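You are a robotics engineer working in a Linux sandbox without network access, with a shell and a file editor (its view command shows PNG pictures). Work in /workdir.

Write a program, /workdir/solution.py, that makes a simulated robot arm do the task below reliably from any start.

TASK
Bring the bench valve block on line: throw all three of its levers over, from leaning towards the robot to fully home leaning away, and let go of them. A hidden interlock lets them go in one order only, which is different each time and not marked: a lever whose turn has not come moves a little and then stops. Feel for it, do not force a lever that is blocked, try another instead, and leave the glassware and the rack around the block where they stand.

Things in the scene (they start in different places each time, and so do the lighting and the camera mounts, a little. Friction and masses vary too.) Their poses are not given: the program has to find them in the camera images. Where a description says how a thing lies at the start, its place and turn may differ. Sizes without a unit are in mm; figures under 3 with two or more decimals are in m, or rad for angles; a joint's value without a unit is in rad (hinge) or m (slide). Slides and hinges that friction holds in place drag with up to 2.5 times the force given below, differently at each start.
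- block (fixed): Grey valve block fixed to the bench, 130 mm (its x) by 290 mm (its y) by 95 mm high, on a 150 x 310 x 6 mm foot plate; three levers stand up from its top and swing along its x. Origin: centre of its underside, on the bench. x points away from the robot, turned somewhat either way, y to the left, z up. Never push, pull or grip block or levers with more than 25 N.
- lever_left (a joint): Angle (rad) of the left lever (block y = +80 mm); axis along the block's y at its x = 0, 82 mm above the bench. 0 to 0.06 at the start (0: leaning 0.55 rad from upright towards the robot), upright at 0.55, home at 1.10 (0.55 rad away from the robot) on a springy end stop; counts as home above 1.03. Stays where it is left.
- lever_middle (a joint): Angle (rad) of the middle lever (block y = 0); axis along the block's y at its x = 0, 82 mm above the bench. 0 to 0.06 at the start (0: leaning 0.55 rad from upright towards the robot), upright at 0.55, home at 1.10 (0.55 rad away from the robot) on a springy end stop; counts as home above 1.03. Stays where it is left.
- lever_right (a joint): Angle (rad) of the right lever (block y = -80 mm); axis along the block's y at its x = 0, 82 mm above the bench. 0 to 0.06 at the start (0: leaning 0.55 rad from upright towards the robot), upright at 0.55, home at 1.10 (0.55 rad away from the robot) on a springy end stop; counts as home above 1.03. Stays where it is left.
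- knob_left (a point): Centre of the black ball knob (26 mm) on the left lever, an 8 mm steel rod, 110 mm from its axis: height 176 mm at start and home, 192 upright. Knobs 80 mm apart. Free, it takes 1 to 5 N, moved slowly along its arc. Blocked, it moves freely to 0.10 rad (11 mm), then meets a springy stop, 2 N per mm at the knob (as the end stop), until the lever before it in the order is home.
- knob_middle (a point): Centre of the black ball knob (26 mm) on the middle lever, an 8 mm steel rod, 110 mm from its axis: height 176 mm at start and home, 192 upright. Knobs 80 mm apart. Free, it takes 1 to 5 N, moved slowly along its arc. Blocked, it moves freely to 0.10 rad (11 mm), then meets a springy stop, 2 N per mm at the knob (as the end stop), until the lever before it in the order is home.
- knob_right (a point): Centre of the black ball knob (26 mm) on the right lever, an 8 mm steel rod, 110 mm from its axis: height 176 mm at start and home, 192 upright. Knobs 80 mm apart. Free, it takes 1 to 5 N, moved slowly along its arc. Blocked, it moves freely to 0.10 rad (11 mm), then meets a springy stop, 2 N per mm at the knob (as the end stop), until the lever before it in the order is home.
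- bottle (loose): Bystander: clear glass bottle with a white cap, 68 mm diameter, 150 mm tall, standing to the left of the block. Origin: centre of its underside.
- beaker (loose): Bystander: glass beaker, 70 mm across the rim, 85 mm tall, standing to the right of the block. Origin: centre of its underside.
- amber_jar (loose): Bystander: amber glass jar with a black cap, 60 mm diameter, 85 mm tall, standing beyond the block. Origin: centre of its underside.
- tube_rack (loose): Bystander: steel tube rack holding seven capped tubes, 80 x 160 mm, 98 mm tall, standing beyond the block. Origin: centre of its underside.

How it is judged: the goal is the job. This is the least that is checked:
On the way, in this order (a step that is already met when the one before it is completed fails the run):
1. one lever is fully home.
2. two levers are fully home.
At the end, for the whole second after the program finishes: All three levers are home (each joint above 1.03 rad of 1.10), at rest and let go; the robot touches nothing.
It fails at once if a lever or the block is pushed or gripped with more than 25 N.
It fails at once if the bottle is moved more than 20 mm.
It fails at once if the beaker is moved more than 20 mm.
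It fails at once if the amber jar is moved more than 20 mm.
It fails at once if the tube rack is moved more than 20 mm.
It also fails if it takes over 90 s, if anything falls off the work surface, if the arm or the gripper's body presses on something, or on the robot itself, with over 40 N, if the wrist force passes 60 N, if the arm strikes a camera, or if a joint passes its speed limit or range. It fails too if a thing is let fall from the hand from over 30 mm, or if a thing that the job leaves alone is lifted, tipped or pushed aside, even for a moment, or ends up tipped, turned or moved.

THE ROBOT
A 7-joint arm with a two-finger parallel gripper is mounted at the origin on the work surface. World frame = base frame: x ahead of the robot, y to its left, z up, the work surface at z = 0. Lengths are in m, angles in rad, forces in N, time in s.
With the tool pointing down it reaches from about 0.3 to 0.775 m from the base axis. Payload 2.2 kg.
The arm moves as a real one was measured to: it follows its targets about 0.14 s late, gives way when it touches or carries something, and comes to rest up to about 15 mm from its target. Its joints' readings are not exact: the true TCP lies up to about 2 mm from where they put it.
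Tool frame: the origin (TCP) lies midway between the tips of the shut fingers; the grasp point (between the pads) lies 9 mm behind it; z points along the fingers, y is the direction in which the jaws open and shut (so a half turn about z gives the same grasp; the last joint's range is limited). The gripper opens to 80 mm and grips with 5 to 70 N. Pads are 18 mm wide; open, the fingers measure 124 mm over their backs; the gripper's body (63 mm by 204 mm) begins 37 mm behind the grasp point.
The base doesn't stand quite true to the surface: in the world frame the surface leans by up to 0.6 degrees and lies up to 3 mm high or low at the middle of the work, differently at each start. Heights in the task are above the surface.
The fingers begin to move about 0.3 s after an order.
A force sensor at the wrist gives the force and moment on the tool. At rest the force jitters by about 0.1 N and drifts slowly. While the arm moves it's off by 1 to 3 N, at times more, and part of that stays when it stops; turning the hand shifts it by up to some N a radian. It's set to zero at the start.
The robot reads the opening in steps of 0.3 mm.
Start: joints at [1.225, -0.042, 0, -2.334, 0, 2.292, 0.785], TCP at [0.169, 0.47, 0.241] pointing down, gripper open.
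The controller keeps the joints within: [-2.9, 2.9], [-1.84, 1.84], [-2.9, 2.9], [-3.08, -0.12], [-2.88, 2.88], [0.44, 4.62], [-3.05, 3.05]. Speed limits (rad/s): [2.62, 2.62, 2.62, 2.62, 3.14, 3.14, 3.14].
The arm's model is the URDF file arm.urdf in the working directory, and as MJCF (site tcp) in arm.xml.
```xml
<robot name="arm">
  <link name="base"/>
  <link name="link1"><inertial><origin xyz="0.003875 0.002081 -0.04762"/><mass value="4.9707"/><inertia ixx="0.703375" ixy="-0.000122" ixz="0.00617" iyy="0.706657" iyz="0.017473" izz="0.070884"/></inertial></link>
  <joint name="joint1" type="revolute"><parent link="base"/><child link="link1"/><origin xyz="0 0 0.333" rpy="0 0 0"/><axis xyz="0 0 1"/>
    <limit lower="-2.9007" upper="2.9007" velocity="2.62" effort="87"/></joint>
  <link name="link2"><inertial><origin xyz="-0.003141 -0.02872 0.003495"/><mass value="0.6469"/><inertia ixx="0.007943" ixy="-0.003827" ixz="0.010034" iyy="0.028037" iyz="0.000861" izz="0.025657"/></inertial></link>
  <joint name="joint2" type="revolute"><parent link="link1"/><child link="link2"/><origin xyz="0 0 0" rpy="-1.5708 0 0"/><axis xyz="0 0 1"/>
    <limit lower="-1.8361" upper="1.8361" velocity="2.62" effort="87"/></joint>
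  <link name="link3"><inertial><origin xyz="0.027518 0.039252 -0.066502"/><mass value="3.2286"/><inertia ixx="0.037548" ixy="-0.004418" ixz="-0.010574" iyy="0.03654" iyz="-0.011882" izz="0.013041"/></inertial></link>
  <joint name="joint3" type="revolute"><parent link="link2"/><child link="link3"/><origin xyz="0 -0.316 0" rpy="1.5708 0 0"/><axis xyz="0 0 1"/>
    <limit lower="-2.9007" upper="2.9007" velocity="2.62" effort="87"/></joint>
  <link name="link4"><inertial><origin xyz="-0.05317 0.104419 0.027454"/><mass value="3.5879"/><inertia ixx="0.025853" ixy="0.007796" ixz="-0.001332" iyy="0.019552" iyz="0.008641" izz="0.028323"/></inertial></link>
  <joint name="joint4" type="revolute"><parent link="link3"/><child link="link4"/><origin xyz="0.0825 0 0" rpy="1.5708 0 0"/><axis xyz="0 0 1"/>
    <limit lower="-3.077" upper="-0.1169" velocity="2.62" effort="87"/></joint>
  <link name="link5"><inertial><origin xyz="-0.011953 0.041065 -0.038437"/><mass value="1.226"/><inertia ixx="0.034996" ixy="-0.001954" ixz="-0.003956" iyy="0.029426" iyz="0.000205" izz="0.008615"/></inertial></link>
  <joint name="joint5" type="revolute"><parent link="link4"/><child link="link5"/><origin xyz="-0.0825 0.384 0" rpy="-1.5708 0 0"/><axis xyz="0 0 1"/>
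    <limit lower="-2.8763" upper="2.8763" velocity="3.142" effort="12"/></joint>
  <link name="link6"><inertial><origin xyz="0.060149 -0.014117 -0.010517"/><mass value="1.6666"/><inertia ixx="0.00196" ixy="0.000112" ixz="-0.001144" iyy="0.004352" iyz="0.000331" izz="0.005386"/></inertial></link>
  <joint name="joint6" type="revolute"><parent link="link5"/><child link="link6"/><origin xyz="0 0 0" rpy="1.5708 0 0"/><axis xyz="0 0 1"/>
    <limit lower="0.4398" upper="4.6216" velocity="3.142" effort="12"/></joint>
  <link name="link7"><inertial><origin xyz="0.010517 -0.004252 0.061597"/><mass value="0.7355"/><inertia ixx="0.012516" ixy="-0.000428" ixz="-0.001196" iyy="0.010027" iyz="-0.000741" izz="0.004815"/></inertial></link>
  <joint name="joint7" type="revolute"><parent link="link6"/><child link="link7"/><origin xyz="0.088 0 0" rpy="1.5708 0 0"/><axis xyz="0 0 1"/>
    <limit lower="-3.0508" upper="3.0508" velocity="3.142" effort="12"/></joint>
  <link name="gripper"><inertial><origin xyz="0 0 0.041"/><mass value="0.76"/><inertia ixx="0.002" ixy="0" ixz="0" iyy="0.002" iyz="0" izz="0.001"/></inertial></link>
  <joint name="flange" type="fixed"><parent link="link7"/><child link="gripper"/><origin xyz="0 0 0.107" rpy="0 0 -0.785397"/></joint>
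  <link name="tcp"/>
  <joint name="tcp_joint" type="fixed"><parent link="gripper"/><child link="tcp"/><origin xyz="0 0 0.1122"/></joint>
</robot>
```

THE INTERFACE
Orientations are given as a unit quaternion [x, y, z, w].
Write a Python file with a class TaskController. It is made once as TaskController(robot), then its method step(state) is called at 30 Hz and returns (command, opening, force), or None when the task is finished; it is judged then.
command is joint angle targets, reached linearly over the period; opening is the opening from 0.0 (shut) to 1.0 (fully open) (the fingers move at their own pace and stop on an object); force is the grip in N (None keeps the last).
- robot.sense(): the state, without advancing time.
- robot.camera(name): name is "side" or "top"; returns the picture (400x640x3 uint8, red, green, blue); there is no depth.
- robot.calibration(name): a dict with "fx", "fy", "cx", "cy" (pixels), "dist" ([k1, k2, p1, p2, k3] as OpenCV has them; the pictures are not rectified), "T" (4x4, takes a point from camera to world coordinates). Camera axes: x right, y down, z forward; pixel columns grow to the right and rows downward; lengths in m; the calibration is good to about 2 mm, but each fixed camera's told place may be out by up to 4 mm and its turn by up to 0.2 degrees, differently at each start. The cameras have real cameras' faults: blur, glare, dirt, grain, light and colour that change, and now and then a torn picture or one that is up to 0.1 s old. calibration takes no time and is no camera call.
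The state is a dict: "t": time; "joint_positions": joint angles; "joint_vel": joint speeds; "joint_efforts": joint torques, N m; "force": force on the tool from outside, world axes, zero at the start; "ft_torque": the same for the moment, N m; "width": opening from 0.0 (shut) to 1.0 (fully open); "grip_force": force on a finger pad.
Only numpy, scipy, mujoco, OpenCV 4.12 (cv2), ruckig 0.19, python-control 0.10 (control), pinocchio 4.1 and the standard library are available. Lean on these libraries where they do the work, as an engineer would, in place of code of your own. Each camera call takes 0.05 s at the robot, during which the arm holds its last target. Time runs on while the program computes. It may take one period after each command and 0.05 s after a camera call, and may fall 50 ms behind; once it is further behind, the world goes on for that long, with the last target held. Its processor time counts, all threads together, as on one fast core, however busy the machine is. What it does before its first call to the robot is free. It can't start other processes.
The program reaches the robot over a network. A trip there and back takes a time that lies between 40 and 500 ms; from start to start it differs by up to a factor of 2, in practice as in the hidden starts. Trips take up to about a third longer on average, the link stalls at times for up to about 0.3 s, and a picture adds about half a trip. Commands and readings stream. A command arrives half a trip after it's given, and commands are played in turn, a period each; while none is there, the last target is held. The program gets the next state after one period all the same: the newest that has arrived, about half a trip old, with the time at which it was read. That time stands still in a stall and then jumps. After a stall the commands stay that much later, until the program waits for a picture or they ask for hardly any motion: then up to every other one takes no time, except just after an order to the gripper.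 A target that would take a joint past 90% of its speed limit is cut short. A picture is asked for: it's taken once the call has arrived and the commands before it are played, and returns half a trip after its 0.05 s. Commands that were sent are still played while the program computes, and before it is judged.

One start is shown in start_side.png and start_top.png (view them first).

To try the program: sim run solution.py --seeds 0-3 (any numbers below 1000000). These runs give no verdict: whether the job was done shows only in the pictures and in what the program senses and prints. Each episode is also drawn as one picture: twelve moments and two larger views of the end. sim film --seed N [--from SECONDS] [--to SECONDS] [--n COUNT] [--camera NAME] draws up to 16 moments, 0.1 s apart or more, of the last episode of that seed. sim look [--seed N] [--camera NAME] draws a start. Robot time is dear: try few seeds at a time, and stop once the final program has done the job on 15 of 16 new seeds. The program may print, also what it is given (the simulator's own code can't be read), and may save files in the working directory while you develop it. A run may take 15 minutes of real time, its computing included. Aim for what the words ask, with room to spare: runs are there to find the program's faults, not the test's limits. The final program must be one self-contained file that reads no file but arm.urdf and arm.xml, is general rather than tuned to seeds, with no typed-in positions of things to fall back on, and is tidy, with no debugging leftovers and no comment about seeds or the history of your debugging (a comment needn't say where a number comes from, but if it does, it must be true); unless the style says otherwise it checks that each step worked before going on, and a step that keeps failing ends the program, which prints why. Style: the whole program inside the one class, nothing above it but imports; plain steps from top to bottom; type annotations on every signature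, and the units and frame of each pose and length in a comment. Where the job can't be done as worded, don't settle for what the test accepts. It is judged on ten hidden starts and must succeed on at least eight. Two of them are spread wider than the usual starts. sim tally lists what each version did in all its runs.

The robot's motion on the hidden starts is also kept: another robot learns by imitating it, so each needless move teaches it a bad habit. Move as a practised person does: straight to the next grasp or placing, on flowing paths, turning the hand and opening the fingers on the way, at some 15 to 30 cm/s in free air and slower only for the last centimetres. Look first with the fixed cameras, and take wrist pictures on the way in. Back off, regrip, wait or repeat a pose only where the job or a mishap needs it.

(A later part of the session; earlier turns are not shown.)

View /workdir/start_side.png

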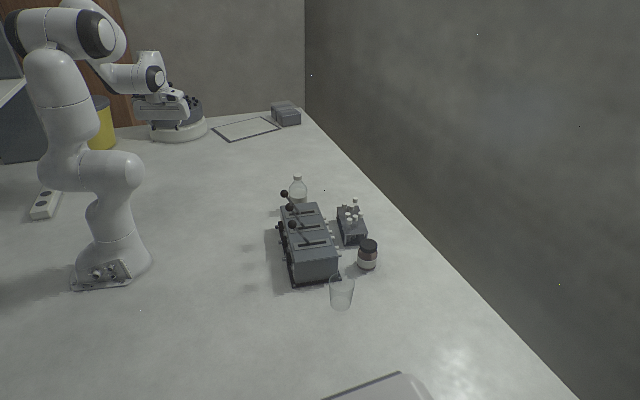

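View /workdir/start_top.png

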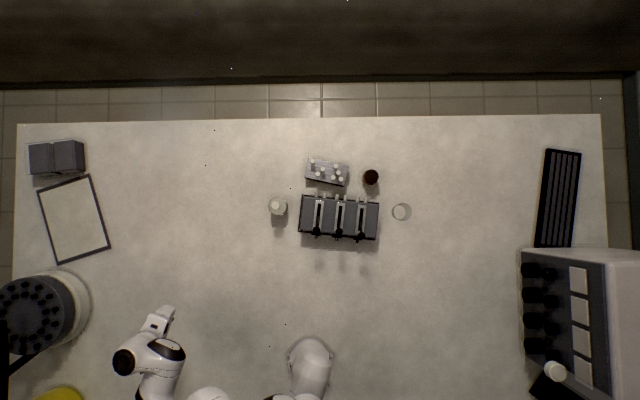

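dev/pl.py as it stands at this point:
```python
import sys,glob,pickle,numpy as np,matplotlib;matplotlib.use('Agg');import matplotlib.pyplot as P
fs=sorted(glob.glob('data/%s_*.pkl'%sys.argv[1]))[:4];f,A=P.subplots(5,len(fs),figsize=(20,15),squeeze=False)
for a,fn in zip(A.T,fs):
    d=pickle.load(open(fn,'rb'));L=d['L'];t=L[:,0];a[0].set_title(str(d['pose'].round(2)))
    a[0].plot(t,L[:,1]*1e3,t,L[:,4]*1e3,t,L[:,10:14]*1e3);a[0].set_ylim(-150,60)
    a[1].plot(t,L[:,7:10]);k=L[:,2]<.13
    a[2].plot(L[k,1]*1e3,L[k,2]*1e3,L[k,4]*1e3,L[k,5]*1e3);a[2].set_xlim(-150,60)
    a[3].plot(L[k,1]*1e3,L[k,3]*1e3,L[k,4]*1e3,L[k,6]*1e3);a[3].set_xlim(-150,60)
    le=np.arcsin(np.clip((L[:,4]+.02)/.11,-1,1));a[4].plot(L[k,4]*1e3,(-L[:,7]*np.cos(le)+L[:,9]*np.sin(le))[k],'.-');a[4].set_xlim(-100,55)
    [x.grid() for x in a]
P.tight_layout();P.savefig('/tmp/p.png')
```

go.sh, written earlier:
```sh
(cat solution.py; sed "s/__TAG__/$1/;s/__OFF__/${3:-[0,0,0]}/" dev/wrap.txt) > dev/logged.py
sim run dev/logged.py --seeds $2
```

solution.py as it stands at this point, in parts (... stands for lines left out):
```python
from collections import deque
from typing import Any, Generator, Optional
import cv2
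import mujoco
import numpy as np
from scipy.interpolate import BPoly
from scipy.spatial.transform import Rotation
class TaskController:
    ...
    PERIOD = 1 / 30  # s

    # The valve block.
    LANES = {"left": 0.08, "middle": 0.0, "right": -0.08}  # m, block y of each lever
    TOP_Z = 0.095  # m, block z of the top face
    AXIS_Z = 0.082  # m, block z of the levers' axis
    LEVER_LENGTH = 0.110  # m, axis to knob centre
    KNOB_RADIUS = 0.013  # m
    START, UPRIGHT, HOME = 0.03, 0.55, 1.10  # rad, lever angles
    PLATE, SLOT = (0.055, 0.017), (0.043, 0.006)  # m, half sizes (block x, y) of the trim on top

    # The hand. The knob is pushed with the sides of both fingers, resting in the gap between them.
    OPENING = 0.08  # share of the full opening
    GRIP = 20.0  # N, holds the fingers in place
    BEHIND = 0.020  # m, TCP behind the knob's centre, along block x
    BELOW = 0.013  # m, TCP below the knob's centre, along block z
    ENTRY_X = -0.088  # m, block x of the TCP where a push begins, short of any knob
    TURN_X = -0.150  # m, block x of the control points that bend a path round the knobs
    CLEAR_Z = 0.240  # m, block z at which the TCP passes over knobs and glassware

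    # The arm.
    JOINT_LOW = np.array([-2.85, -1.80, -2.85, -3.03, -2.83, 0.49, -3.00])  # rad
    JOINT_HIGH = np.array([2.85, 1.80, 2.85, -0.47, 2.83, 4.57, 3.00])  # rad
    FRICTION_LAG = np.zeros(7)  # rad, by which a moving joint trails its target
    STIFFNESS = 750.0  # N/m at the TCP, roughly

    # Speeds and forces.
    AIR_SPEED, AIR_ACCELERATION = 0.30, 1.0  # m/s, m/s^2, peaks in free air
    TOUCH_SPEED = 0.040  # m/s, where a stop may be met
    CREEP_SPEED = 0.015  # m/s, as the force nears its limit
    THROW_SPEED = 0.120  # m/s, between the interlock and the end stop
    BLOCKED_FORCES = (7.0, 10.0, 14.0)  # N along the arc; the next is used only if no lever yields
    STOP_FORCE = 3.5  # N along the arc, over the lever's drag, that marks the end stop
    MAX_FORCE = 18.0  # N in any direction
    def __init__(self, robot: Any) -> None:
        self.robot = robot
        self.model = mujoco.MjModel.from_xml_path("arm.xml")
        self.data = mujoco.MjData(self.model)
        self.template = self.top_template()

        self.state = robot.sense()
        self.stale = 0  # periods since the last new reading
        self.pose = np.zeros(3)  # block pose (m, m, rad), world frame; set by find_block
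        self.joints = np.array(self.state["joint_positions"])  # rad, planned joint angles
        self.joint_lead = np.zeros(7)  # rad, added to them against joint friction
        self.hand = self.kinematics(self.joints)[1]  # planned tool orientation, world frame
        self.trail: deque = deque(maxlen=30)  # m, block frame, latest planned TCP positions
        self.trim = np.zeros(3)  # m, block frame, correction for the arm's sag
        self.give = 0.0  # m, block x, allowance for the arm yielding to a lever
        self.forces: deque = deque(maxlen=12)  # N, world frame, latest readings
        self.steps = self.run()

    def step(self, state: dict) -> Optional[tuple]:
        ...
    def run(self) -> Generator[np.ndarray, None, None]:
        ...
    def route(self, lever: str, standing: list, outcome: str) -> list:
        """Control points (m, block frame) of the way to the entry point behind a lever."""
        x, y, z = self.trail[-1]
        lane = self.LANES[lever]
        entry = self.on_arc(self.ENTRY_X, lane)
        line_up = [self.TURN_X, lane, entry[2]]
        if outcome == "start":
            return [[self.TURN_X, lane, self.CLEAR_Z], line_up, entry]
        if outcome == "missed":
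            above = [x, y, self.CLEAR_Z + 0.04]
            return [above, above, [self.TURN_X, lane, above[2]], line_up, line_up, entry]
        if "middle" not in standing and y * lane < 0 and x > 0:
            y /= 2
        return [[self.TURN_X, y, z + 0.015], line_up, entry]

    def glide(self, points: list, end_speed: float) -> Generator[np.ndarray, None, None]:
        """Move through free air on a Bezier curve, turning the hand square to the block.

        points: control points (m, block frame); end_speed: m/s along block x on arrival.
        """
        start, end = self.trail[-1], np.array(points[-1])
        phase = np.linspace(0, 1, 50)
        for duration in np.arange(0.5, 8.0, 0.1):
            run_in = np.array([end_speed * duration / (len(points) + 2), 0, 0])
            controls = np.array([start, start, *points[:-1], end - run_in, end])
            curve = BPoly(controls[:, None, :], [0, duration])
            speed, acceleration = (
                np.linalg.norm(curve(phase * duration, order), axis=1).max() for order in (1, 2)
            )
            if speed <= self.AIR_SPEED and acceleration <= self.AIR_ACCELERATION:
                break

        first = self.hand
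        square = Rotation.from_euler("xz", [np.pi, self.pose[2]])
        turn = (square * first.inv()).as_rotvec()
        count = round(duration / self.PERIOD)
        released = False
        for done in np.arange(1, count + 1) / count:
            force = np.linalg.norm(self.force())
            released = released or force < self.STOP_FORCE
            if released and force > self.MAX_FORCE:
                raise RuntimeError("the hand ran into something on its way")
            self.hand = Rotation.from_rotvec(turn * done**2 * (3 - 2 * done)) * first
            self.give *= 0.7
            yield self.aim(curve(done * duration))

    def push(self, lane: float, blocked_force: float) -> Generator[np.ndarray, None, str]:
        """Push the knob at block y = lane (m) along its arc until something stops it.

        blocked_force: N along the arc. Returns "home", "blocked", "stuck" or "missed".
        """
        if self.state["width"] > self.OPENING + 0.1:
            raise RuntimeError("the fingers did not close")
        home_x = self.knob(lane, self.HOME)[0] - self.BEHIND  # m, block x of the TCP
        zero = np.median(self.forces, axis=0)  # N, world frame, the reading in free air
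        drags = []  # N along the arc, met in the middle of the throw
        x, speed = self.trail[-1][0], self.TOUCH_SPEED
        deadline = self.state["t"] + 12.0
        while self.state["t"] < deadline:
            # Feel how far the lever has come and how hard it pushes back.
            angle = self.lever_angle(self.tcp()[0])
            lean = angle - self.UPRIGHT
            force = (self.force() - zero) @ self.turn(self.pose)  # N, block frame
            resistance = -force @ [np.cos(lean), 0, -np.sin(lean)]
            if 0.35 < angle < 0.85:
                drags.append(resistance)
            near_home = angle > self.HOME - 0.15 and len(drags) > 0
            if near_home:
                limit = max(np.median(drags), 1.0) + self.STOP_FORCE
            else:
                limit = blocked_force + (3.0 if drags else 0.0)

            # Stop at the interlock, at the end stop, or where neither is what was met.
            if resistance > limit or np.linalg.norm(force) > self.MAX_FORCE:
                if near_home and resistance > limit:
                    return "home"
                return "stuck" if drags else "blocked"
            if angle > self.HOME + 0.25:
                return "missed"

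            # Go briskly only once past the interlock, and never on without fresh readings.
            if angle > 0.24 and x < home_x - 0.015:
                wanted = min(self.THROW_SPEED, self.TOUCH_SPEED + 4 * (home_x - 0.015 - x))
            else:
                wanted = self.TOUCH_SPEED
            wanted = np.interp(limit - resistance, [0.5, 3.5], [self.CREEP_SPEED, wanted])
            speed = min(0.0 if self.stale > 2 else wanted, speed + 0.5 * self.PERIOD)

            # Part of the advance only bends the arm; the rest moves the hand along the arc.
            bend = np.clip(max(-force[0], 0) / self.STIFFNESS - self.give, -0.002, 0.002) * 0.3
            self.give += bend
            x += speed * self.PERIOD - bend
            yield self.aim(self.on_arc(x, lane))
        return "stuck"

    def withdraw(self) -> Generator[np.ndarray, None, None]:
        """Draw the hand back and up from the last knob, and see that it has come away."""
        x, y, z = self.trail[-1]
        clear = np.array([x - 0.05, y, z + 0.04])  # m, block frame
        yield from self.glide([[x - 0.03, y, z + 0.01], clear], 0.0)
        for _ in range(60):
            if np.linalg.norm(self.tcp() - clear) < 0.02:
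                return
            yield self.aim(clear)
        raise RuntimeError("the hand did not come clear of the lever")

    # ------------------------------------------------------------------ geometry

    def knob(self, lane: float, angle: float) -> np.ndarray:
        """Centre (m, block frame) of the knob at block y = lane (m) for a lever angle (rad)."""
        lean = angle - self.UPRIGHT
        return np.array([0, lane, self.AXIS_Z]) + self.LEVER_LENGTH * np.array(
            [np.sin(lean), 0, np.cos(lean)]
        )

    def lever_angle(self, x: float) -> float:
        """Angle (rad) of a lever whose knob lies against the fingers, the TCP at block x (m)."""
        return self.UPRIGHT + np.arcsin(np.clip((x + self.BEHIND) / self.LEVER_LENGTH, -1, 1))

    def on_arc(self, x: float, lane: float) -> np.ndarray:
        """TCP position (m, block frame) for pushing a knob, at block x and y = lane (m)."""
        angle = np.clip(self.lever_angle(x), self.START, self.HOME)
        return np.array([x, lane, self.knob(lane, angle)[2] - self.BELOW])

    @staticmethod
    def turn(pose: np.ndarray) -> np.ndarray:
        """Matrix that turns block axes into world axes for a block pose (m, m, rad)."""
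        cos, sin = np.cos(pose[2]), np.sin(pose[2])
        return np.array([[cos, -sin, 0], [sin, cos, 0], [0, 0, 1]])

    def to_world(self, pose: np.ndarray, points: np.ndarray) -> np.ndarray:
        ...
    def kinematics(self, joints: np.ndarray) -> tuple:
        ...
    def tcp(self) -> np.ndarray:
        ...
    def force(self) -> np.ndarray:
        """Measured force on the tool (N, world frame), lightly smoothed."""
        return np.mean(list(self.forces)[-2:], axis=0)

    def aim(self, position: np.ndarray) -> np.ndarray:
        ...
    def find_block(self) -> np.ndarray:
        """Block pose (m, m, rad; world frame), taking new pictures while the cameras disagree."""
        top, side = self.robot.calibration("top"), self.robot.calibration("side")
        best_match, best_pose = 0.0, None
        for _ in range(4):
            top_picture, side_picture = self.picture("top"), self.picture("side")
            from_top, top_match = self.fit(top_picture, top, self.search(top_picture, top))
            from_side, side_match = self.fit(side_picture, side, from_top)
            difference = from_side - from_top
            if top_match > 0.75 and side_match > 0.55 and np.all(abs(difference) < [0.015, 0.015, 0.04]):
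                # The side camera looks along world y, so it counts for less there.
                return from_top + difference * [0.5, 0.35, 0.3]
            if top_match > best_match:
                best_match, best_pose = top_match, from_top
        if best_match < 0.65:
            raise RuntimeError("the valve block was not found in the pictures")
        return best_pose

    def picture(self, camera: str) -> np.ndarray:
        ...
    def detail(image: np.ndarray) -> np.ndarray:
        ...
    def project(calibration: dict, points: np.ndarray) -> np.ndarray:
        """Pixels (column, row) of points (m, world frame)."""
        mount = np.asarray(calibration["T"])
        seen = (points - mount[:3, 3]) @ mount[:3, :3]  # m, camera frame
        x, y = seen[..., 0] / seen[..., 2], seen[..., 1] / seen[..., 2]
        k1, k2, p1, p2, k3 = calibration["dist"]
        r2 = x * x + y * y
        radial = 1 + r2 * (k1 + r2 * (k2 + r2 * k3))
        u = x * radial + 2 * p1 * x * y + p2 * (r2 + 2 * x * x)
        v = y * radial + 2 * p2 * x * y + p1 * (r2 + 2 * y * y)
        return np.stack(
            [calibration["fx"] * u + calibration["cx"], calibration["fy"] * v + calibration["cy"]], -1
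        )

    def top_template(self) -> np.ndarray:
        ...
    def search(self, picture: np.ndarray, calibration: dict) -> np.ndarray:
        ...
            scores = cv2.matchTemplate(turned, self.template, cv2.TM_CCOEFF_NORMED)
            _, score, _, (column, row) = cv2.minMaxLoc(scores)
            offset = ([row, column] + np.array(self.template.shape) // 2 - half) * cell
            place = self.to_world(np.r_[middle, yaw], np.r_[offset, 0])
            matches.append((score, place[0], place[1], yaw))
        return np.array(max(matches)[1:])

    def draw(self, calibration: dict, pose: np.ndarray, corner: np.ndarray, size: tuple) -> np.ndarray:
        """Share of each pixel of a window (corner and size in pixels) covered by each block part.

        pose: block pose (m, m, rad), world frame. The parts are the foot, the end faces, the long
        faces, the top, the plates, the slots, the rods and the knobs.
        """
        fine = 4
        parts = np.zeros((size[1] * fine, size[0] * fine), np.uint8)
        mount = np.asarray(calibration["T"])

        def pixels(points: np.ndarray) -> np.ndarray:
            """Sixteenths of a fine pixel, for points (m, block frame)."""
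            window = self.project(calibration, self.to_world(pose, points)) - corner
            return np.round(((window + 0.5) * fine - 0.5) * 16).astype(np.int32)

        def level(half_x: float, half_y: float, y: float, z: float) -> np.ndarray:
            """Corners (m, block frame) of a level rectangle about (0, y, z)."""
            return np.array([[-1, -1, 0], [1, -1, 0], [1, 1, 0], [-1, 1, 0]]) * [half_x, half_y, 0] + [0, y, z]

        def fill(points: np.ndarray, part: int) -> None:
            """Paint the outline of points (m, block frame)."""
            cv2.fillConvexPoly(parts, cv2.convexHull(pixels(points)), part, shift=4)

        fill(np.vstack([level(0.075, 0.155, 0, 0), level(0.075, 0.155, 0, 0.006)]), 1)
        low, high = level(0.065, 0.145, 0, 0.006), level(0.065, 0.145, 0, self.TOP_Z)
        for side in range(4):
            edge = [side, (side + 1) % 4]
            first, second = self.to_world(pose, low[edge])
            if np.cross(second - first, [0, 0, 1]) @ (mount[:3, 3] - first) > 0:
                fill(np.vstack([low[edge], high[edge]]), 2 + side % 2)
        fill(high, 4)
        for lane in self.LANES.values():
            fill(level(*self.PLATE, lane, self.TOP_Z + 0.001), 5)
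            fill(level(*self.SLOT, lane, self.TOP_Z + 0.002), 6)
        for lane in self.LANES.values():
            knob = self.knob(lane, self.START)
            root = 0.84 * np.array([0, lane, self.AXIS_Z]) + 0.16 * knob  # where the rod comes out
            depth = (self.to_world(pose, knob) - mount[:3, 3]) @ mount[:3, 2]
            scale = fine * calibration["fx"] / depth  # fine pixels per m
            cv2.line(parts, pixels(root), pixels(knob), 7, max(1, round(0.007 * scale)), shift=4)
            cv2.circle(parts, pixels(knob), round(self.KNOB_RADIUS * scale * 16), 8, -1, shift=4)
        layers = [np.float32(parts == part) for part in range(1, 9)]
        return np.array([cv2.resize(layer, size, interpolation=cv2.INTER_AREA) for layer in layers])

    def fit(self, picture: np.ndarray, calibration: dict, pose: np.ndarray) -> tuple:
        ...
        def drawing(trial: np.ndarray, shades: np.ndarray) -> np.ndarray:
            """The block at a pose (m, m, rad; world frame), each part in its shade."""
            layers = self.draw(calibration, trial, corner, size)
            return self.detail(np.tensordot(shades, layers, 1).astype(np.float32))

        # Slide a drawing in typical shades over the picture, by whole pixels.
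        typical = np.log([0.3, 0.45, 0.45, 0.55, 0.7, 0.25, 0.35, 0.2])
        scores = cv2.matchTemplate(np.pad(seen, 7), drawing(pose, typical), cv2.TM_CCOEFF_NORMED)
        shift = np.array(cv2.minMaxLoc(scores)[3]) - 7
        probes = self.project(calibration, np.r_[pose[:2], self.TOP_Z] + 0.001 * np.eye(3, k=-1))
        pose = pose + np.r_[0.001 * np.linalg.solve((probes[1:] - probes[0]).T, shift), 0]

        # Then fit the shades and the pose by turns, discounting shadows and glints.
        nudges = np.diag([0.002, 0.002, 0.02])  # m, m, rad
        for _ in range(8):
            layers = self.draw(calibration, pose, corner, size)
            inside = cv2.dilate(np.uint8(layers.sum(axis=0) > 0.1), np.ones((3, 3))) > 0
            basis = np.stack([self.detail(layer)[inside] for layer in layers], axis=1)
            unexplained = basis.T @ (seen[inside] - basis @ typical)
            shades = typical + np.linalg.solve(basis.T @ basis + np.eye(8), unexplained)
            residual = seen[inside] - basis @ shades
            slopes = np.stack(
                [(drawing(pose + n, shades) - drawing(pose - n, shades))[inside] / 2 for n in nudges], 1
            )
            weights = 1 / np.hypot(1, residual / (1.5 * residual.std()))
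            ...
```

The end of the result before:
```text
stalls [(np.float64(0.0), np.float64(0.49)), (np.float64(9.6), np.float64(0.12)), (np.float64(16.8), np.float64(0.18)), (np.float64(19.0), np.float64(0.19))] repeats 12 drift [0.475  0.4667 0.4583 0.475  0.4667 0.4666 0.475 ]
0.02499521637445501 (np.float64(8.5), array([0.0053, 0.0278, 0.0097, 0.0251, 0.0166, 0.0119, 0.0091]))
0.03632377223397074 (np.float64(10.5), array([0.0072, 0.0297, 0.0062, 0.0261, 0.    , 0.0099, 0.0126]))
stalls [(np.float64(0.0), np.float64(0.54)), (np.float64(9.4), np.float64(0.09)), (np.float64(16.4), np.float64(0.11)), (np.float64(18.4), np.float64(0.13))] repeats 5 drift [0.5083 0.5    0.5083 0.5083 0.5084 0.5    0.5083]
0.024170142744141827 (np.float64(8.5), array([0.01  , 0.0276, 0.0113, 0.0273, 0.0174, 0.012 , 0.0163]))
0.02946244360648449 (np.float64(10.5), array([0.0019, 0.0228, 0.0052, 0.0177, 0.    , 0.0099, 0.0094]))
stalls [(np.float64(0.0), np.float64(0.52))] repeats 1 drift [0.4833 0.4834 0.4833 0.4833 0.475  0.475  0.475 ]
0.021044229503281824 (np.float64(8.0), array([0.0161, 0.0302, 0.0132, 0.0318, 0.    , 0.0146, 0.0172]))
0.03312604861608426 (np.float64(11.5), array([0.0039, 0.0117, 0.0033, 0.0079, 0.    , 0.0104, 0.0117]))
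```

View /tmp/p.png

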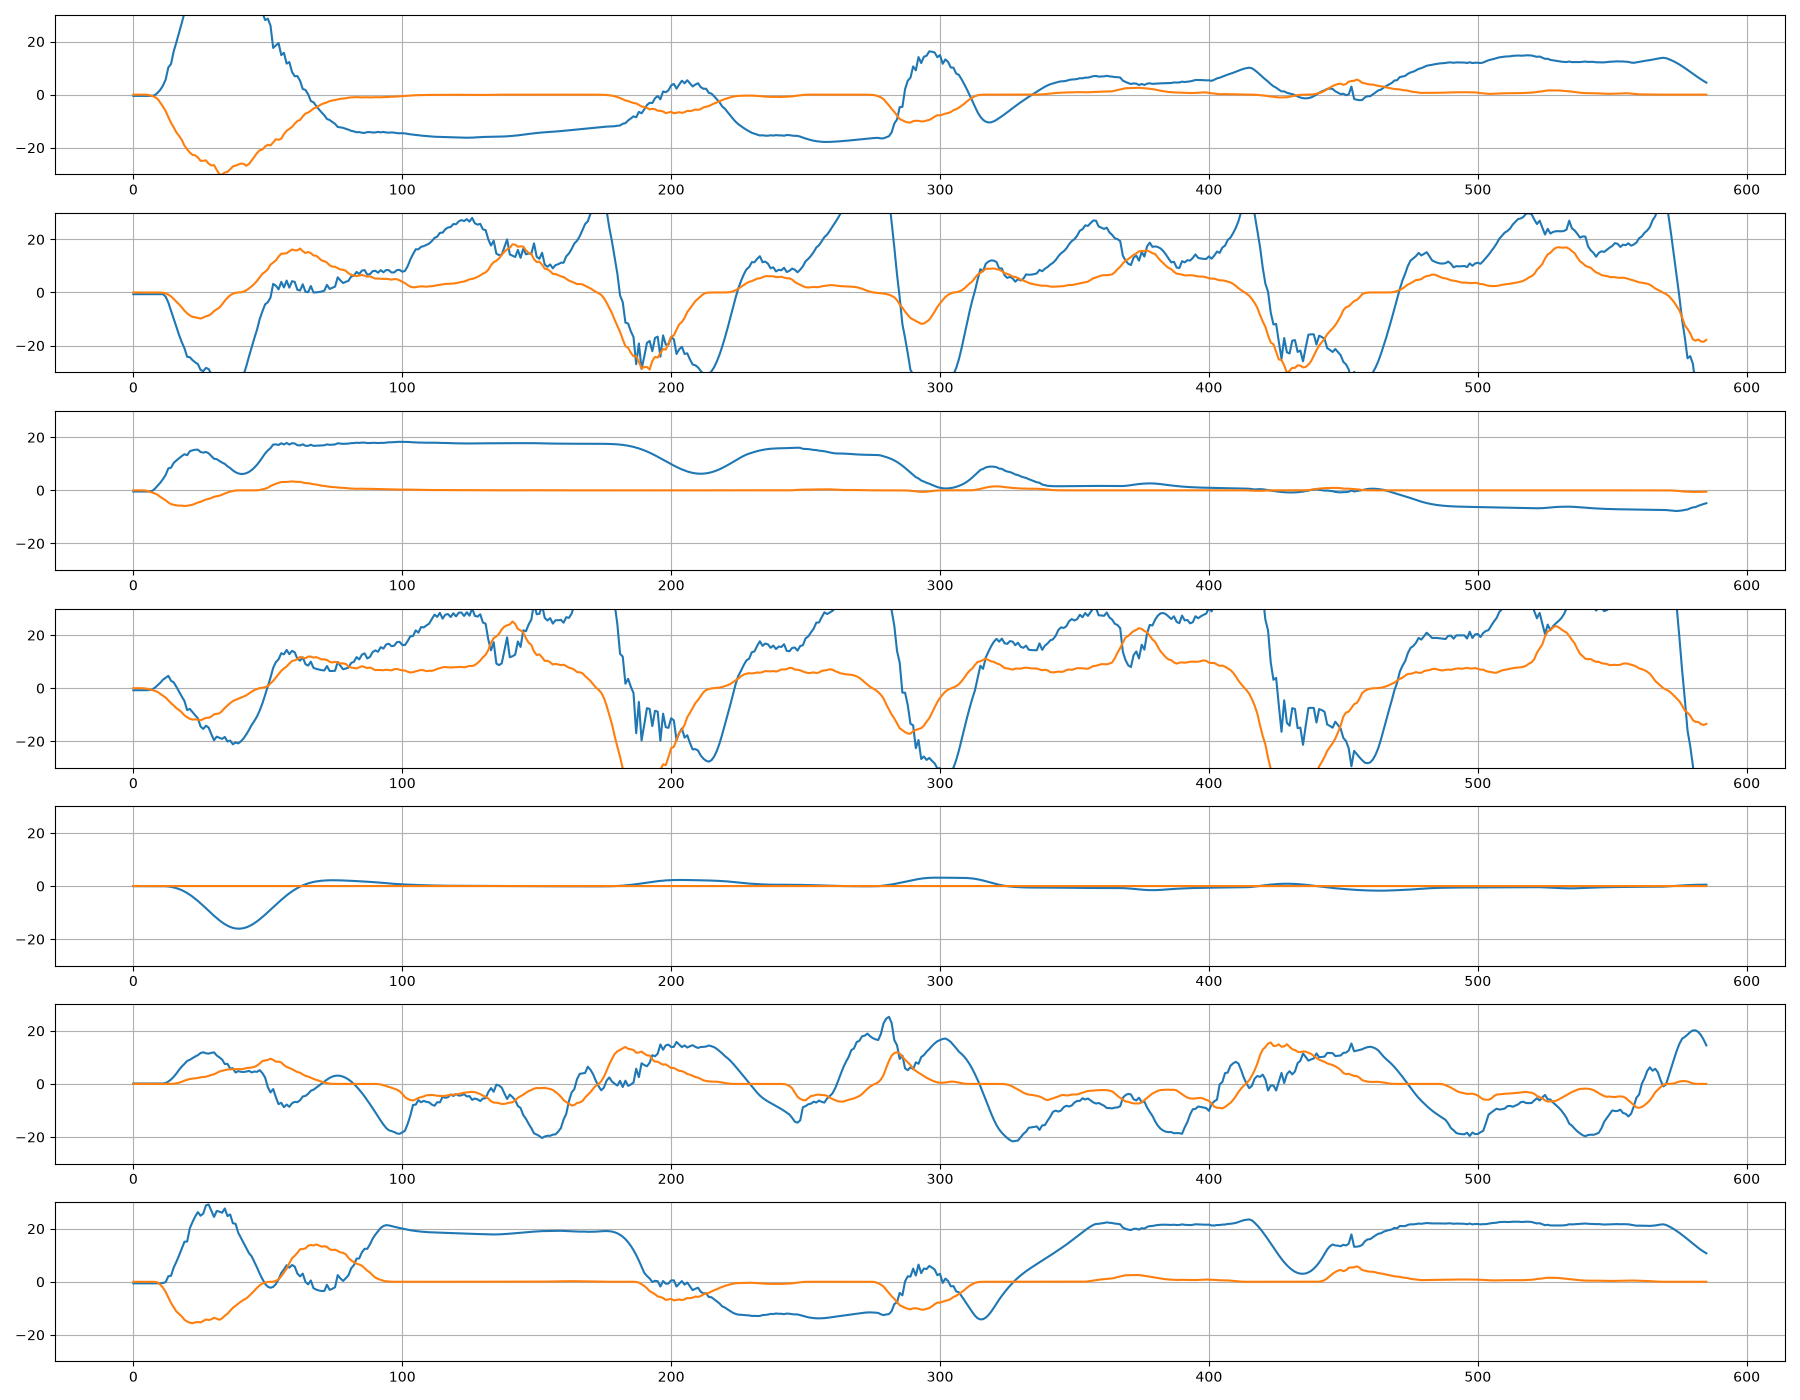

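```bash
cd /workdir; python - <<'E'
s=open('solution.py').read()
def rep(a,b):
    global s
    assert s.count(a)==1,a
    s=s.replace(a,b)
rep("FRICTION_LAG = np.zeros(7)  # rad, by which a moving joint trails its target","FRICTION_LAG = 0.010  # rad, most of what friction makes a moving joint trail its target")
rep("START, UPRIGHT, HOME = 0.03, 0.55, 1.10","START, INTERLOCK, UPRIGHT, HOME = 0.03, 0.10, 0.55, 1.10")
rep("""        self.steps = self.run()
""","""        self.zero = np.zeros(3)  # N, world frame, the reading in free air
        self.steps = self.run()
""")
rep("self.give *= 0.7","self.give *= 0.8")
rep('''            yield self.aim(curve(done * duration))
''','''            yield self.aim(curve(done * duration))
''')
a=s.index("    def push(");b=s.index("    # ------------------------------------------------------------------ geometry")
s=s[:a]+'''    def push(self, lane: float, blocked_force: float) -> Generator[np.ndarray, None, str]:
        """Push the knob at block y = lane (m) along its arc until something stops it.

        blocked_force: N along the arc. Returns "home", "blocked", "stuck" or "missed".
        """
        if self.state["width"] > self.OPENING + 0.1:
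            raise RuntimeError("the fingers did not close")
        self.zero = np.median(self.forces, axis=0)
        # Block x (m) of the TCP from which each stop may be met, allowing for the cameras' error.
        interlock_x, home_x = (
            self.knob(lane, angle)[0] - self.BEHIND - 0.008 for angle in (self.INTERLOCK, self.HOME)
        )
        drags = []  # N along the arc, met in the middle of the throw
        x, speed = self.trail[-1][0], self.TOUCH_SPEED  # m, m/s, planned, along block x
        outcome = "stuck"
        deadline = self.state["t"] + 12.0
        while self.state["t"] < deadline:
            # Feel how far the lever has come and how hard it pushes back.
            hand_x = self.tcp()[0]
            angle = self.lever_angle(hand_x)
            lean = angle - self.UPRIGHT
            force = self.force()
            resistance = -force @ [np.cos(lean), 0, -np.sin(lean)]
            if 0.35 < angle < 0.85:
                drags.append(resistance)
            if not drags:
                limit, meaning = blocked_force, "blocked"
            elif angle < self.HOME - 0.15:
                limit, meaning = blocked_force + self.STOP_FORCE, "stuck"
            else:
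                limit, meaning = max(np.median(drags), 1.0) + self.STOP_FORCE, "home"

            if resistance > limit:
                outcome = meaning
                break
            if np.linalg.norm(force) > self.MAX_FORCE:
                outcome = "stuck" if drags else "blocked"
                break
            if angle > self.HOME + 0.25:
                outcome = "missed"
                break

            # Go briskly only between the two stops, and creep as the force nears its limit.
            free = angle > self.INTERLOCK + 0.14
            wanted = self.TOUCH_SPEED
            if free:
                wanted = np.clip(4 * (home_x - x), self.TOUCH_SPEED, self.THROW_SPEED)
            wanted = np.interp(limit - resistance, [0.5, 3.5], [self.CREEP_SPEED, wanted])

            # The readings may be late: never order the arm far past where a stop could hold it.
            held_x = max(hand_x, home_x if free else interlock_x)
            room = held_x + 0.020 + 1.5 * limit / self.STIFFNESS - (x + self.give)
            wanted = 0.0 if self.stale > 2 else min(wanted, max(5 * room, 0.005))
            speed = min(wanted, speed + 0.5 * self.PERIOD)

            # Part of the advance only bends the arm; the rest moves the hand along the arc.
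            bend = 0.3 * np.clip(max(-force[0], 0) / self.STIFFNESS - self.give, -0.002, 0.002)
            self.give += bend
            x += speed * self.PERIOD - bend
            yield self.aim(self.on_arc(x, lane))

        # The next move starts from where the hand really is, and eases off the rest.
        hand_x = self.tcp()[0]
        self.give += x - hand_x
        self.trail.append(np.r_[hand_x, self.trail[-1][1:]])
        return outcome

    def withdraw(self) -> Generator[np.ndarray, None, None]:
        """Draw the hand back and up from the last knob, and see that it has come away."""
        x, y, z = self.trail[-1]
        clear = np.array([x - 0.05, y, z + 0.03])  # m, block frame
        yield from self.glide([[x - 0.04, y, z], clear], 0.0)
        for _ in range(60):
            if self.tcp()[0] < x - 0.025:
                return
            yield self.aim(clear)
        raise RuntimeError("the hand did not come clear of the lever")

'''+s[b:]
rep('''        """Measured force on the tool (N, world frame), lightly smoothed."""
        return np.mean(list(self.forces)[-2:], axis=0)''','''        """Force on the tool (N, block frame), without the brief knock of a first touch."""
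        return (np.median(list(self.forces)[-3:], axis=0) - self.zero) @ self.turn(self.pose)''')
rep('''        if "middle" not in standing and y * lane < 0 and x > 0:
            y /= 2
''','''        if "middle" not in standing and abs(y - lane) > 0.1:
            y /= 2  # cut across the empty middle lane
''')
rep('''        if outcome == "missed":
''','''        if outcome == "missed":  # the hand may be beyond the knob: return over the top
''')
rep('''            if top_match > 0.75 and side_match > 0.55 and np.all(abs(difference) < [0.015, 0.015, 0.04]):
''','''            agreed = np.all(abs(difference) < [0.015, 0.015, 0.04])
            if agreed and top_match > 0.72 and side_match > 0.55:
''')
rep('''        return np.stack(
            [calibration["fx"] * u + calibration["cx"], calibration["fy"] * v + calibration["cy"]], -1
        )''','''        focal = [calibration["fx"], calibration["fy"]]
        return np.stack([u, v], -1) * focal + [calibration["cx"], calibration["cy"]]''')
rep('''    def draw(self, calibration: dict, pose: np.ndarray, corner: np.ndarray, size: tuple) -> np.ndarray:''','''    def draw(
        self, calibration: dict, pose: np.ndarray, corner: np.ndarray, size: tuple
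    ) -> np.ndarray:''')
rep('''            return np.array([[-1, -1, 0], [1, -1, 0], [1, 1, 0], [-1, 1, 0]]) * [half_x, half_y, 0] + [0, y, z]''','''            signs = ((-1, -1), (1, -1), (1, 1), (-1, 1))
            return np.array([[i * half_x, y + j * half_y, z] for i, j in signs])''')
rep('''            slopes = np.stack(
                [(drawing(pose + n, shades) - drawing(pose - n, shades))[inside] / 2 for n in nudges], 1
            )
''','''            changes = [drawing(pose + n, shades) - drawing(pose - n, shades) for n in nudges]
            slopes = np.stack(changes, -1)[inside] / 2
''')
open('solution.py','w').write(s)
w=open('dev/wrap.txt').read()
w=w.replace("        o=Base.step(s,st)\n","""        if not hasattr(s,'buf'):s.buf=deque(maxlen=1+__DEL__)
        s.buf.append(st);o=Base.step(s,s.buf[0])
""").replace("pose=s.pose)","pose=s.pose,img={n:s.robot.camera(n) for n in('side','top')},img0=s.first,cal={n:s.robot.calibration(n) for n in('side','top')})").replace("        p=Base.find_block(s);","        s.first={n:s.robot.camera(n) for n in('side','top')};p=Base.find_block(s);")
open('dev/wrap.txt','w').write(w)
E
sed -i 's#s/__TAG__/$1/;#s/__TAG__/$1/;s/__DEL__/${4:-0}/;#' dev/go.sh; awk 'length>100' solution.py; bash dev/go.sh b 4-7; python dev/pl.py b
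```

View /tmp/p.png

```text
seed 4: ran (23.68 s, 0.09 s of it while the program computed)
  peaks (forces smoothed over 0.04 s; joint_speed as a share of its limit): {'wrist_N': 16.74, 'joint_speed': 0.28}
  printed:
    pose [0.53  0.032 0.041]
    7.2 s: left lever home
    10.7 s: middle lever blocked
    15.5 s: right lever home
    21.0 s: middle lever home
    All three levers are home and let go.
seed 5: ran (23.26 s, 0.12 s of it while the program computed)
  peaks (forces smoothed over 0.04 s; joint_speed as a share of its limit): {'wrist_N': 13.16, 'joint_speed': 0.34}
  printed:
    pose [0.635 0.053 0.081]
    5.6 s: left lever blocked
    10.2 s: middle lever home
    15.4 s: left lever home
    20.7 s: right lever home
    All three levers are home and let go.
seed 6: ran (26.67 s, 0.11 s of it while the program computed)
  peaks (forces smoothed over 0.04 s; joint_speed as a share of its limit): {'wrist_N': 13.87, 'joint_speed': 0.31}
  printed:
    pose [ 0.536 -0.1    0.154]
    6.0 s: left lever blocked
    10.7 s: middle lever home
    14.1 s: left lever blocked
    18.6 s: right lever home
    24.0 s: left lever home
    All three levers are home and let go.
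seed 7: ran (25.93 s, 0.11 s of it while the program computed)
  peaks (forces smoothed over 0.04 s; joint_speed as a share of its limit): {'wrist_N': 14.85, 'joint_speed': 0.25}
  printed:
    pose [0.518 0.183 0.005]
    4.6 s: left lever blocked
    7.5 s: middle lever blocked
    12.5 s: right lever home
    17.9 s: middle lever home
    23.2 s: left lever home
    All three levers are home and let go.
seed 4 drawn, picture: /workdir/pics/film_32_4.png
seed 5 drawn, picture: /workdir/pics/film_32_5.png
seed 6 drawn, picture: /workdir/pics/film_32_6.png
seed 7 drawn, picture: /workdir/pics/film_32_7.png
4 run
```

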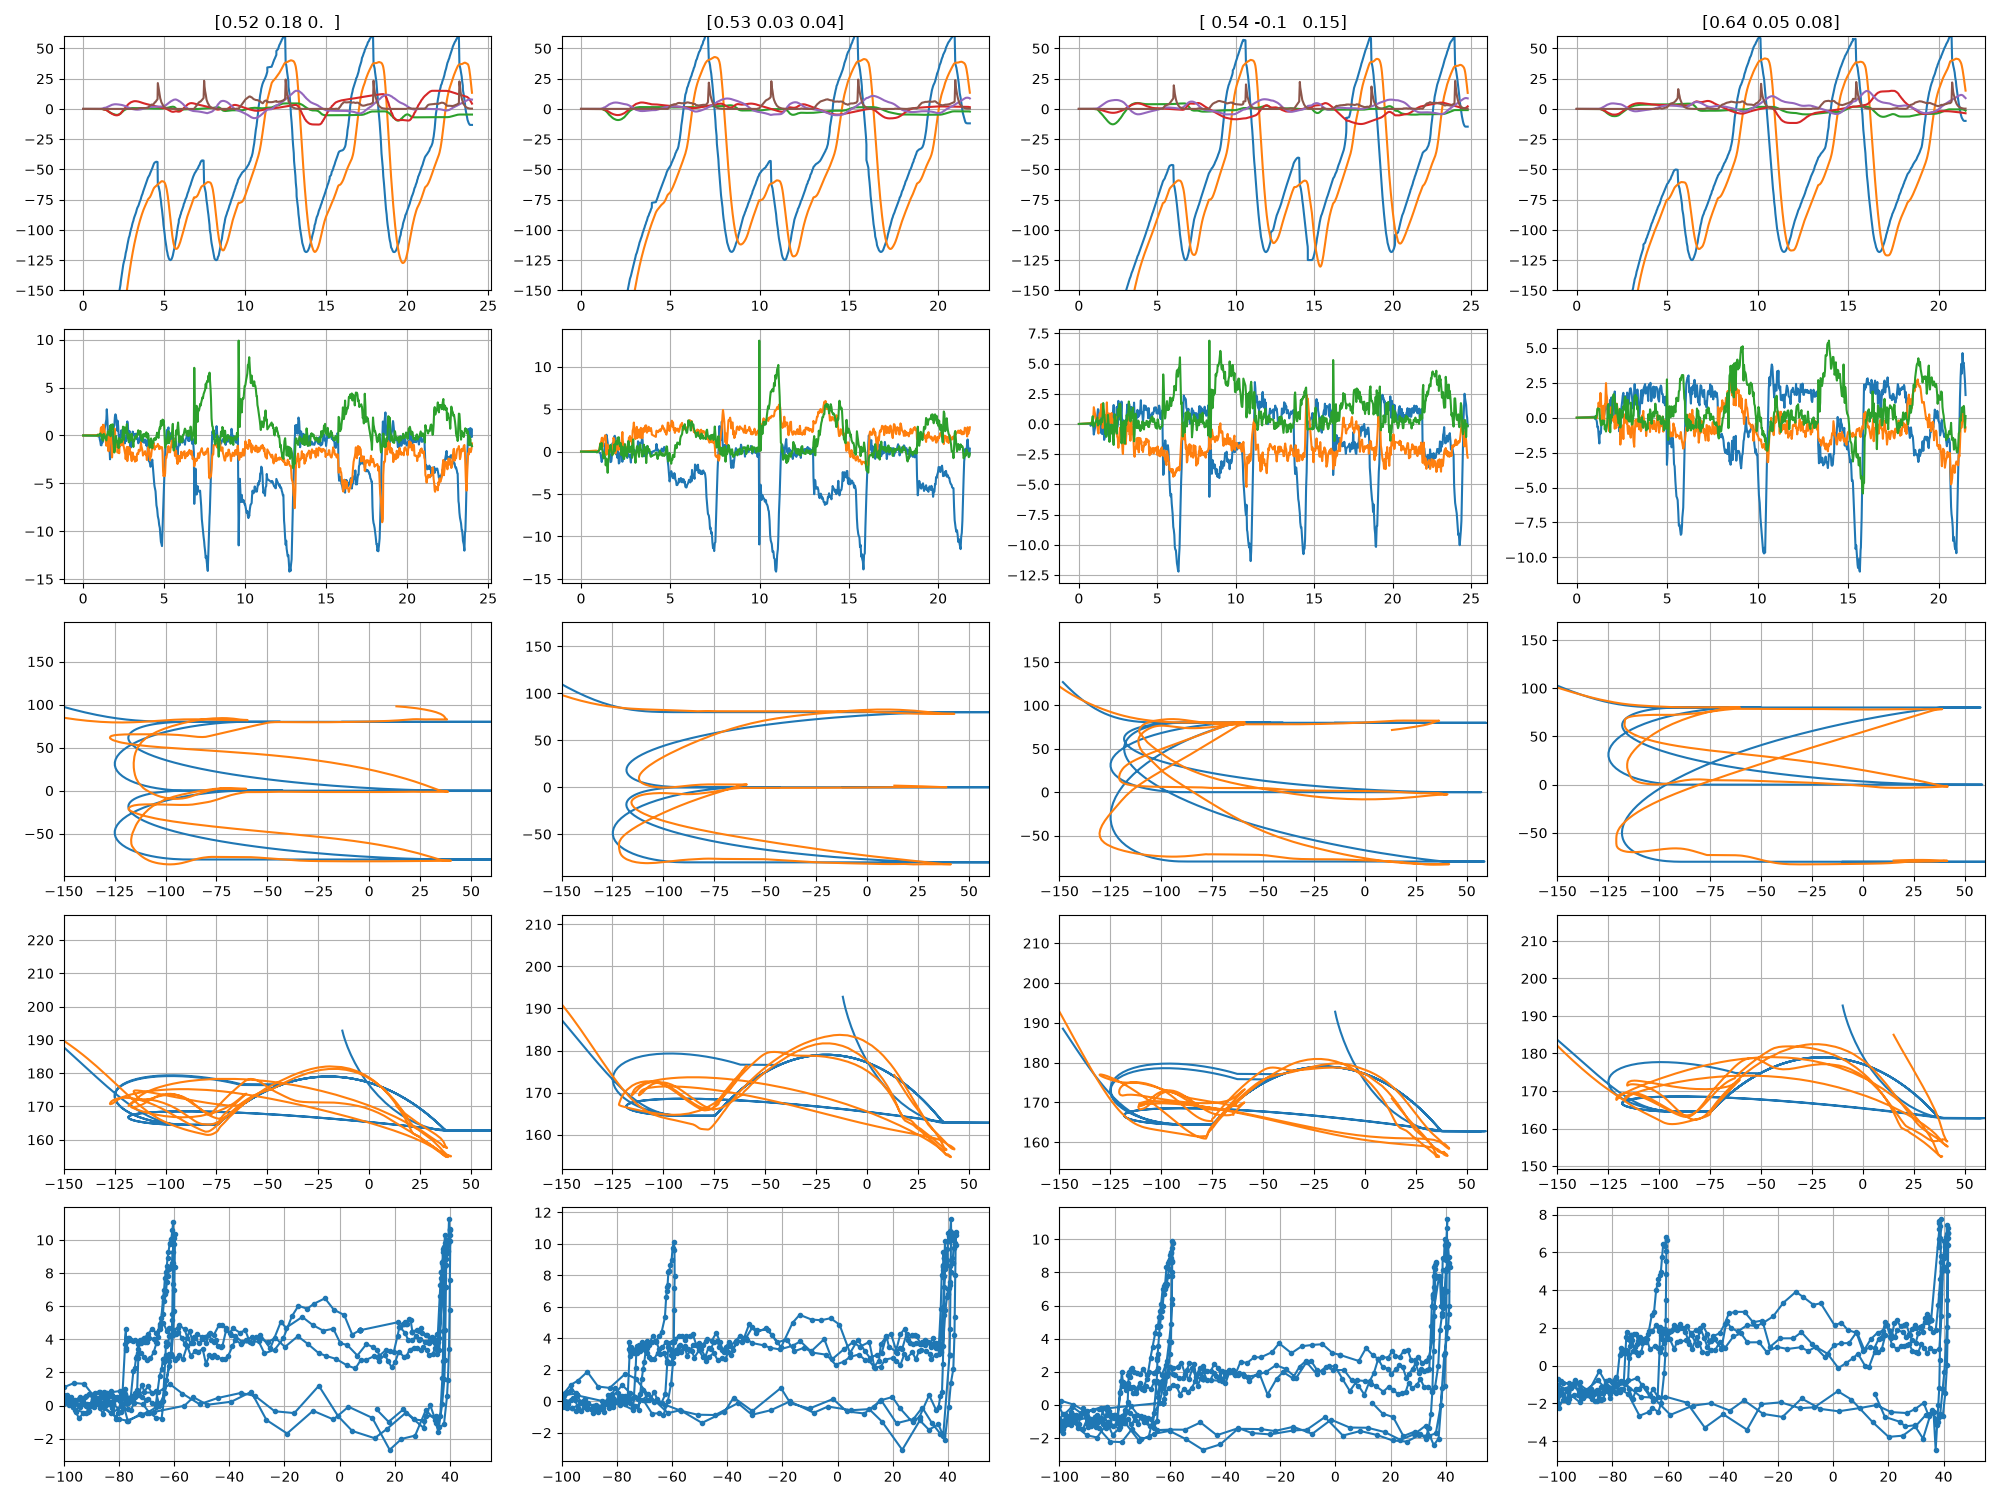

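```bash
cd /workdir; cat > dev/idn.py <<'E'
import glob,pickle,numpy as np,mujoco
from scipy.optimize import least_squares
np.set_printoptions(precision=4,suppress=True,linewidth=150)
m=mujoco.MjModel.from_xml_path('arm.xml');d=mujoco.MjData(m)
for fn in sorted(glob.glob('data/[ab]_*.pkl')):
    D=pickle.load(open(fn,'rb'));L=D['L'][8:];c=L[:,14:21];q=L[:,21:28];n=np.arange(len(L));a=D['pose'][2]
    B=np.array([[np.cos(a),-np.sin(a),0],[np.sin(a),np.cos(a),0],[0,0,1]])
    F=L[:,7:10]-np.median(L[(L[:,4]<-.09)&(L[:,4]>-.125),7:10],0);F[L[:,4]<-.085]=0;tau=[]
    for i in n:
        d.qpos[:]=q[i];mujoco.mj_kinematics(m,d);mujoco.mj_comPos(m,d);J=np.zeros((3,7));mujoco.mj_jacSite(m,d,J,None,0);tau.append(J.T@(B@F[i]))
    tau=np.array(tau);out=[]
    for j in (0,1,2,3,5):
        def sim(p):
            u=np.interp(n-p[0],n,c[:,j])+tau[:,j]*p[3]+p[4];x=q[0,j];o=[]
            for k in u:
                e=k-x;x+=(e-min(max(e,-p[1]),p[1]))*p[2];o.append(x)
            return np.array(o)-q[:,j]
        r=least_squares(sim,[5.3,.01,.25,.003,0],x_scale=[1,.005,.1,.002,.005],loss='soft_l1',f_scale=.003,bounds=([0,0,.03,0,-.03],[15,.05,1,.1,.03]))
        out.append(np.r_[r.x,r.fun.std()])
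    print(fn);print(np.array(out).T)
E
python dev/idn.py
```

```text
data/a_0.540_0.024.pkl
[[ 4.7063  7.2977  8.8975  7.4887  7.    ]
 [ 0.0195  0.0232  0.0093  0.0155  0.0113]
 [ 0.2624  0.1831  0.9009  0.1742  0.1457]
 [ 0.0018  0.0077  0.0006  0.0096  0.0161]
 [-0.0022  0.0029 -0.0052 -0.0033  0.0039]
 [ 0.0053  0.013   0.008   0.0134  0.0062]]
data/a_0.544_-0.034.pkl
[[ 4.7293  7.878   6.      7.6791  6.9925]
 [ 0.0179  0.026   0.0096  0.0188  0.0098]
 [ 0.2544  0.2639  0.3854  0.2273  0.1618]
 [ 0.0013  0.0079  0.0048  0.009   0.0133]
 [ 0.0001  0.0062 -0.0086 -0.0007  0.0024]
 [ 0.0045  0.01    0.0061  0.0086  0.0051]]
data/a_0.601_0.195.pkl
[[ 5.3779  8.2418  5.404   7.3101  6.2551]
 [ 0.0135  0.025   0.0106  0.0199  0.0125]
 [ 0.2802  0.2993  0.2744  0.2033  0.1622]
 [ 0.002   0.0054  0.0049  0.0101  0.0184]
 [ 0.0016  0.0066 -0.0041 -0.0022  0.0048]
 [ 0.0037  0.0087  0.009   0.0074  0.0044]]
data/b_0.518_0.183.pkl
[[ 6.7454 10.7861 11.     10.7179  9.67  ]
 [ 0.0151  0.0248  0.0078  0.0065  0.0113]
 [ 0.1848  0.2009  0.3824  0.1451  0.1451]
 [ 0.0074  0.0039  0.001   0.0085  0.0161]
 [-0.0024  0.0026 -0.0065 -0.0079  0.0051]
 [ 0.0047  0.0108  0.0069  0.0103  0.0054]]
data/b_0.530_0.032.pkl
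[[ 5.564  12.1508 10.     11.6514  9.7229]
 [ 0.0203  0.0274  0.013   0.0119  0.0121]
 [ 0.2303  0.2865  0.6881  0.1898  0.1434]
 [ 0.0079  0.0096  0.      0.0096  0.0191]
 [-0.0015  0.0062 -0.0013 -0.0033  0.0059]
 [ 0.004   0.015   0.0082  0.0126  0.0074]]
data/b_0.536_-0.100.pkl
[[ 9.2651 12.7169 15.     11.7775 11.0269]
 [ 0.0146  0.0292  0.0078  0.0182  0.0118]
 [ 0.2171  0.3115  0.5047  0.212   0.1668]
 [ 0.0041  0.0059  0.      0.009   0.0157]
 [-0.0003  0.0079  0.0032 -0.0003  0.0044]
 [ 0.0057  0.0095  0.0081  0.0088  0.0058]]
data/b_0.635_0.053.pkl
[[ 3.1508  8.5355  6.4301  8.3075  6.0158]
 [ 0.0171  0.0238  0.0088  0.0128  0.0107]
 [ 0.1787  0.2587  0.2442  0.1985  0.1402]
 [ 0.0045  0.0004  0.004   0.0093  0.0178]
 [-0.0019  0.0055 -0.0076 -0.0031  0.0069]
 [ 0.0035  0.0093  0.0071  0.0073  0.0045]]
```

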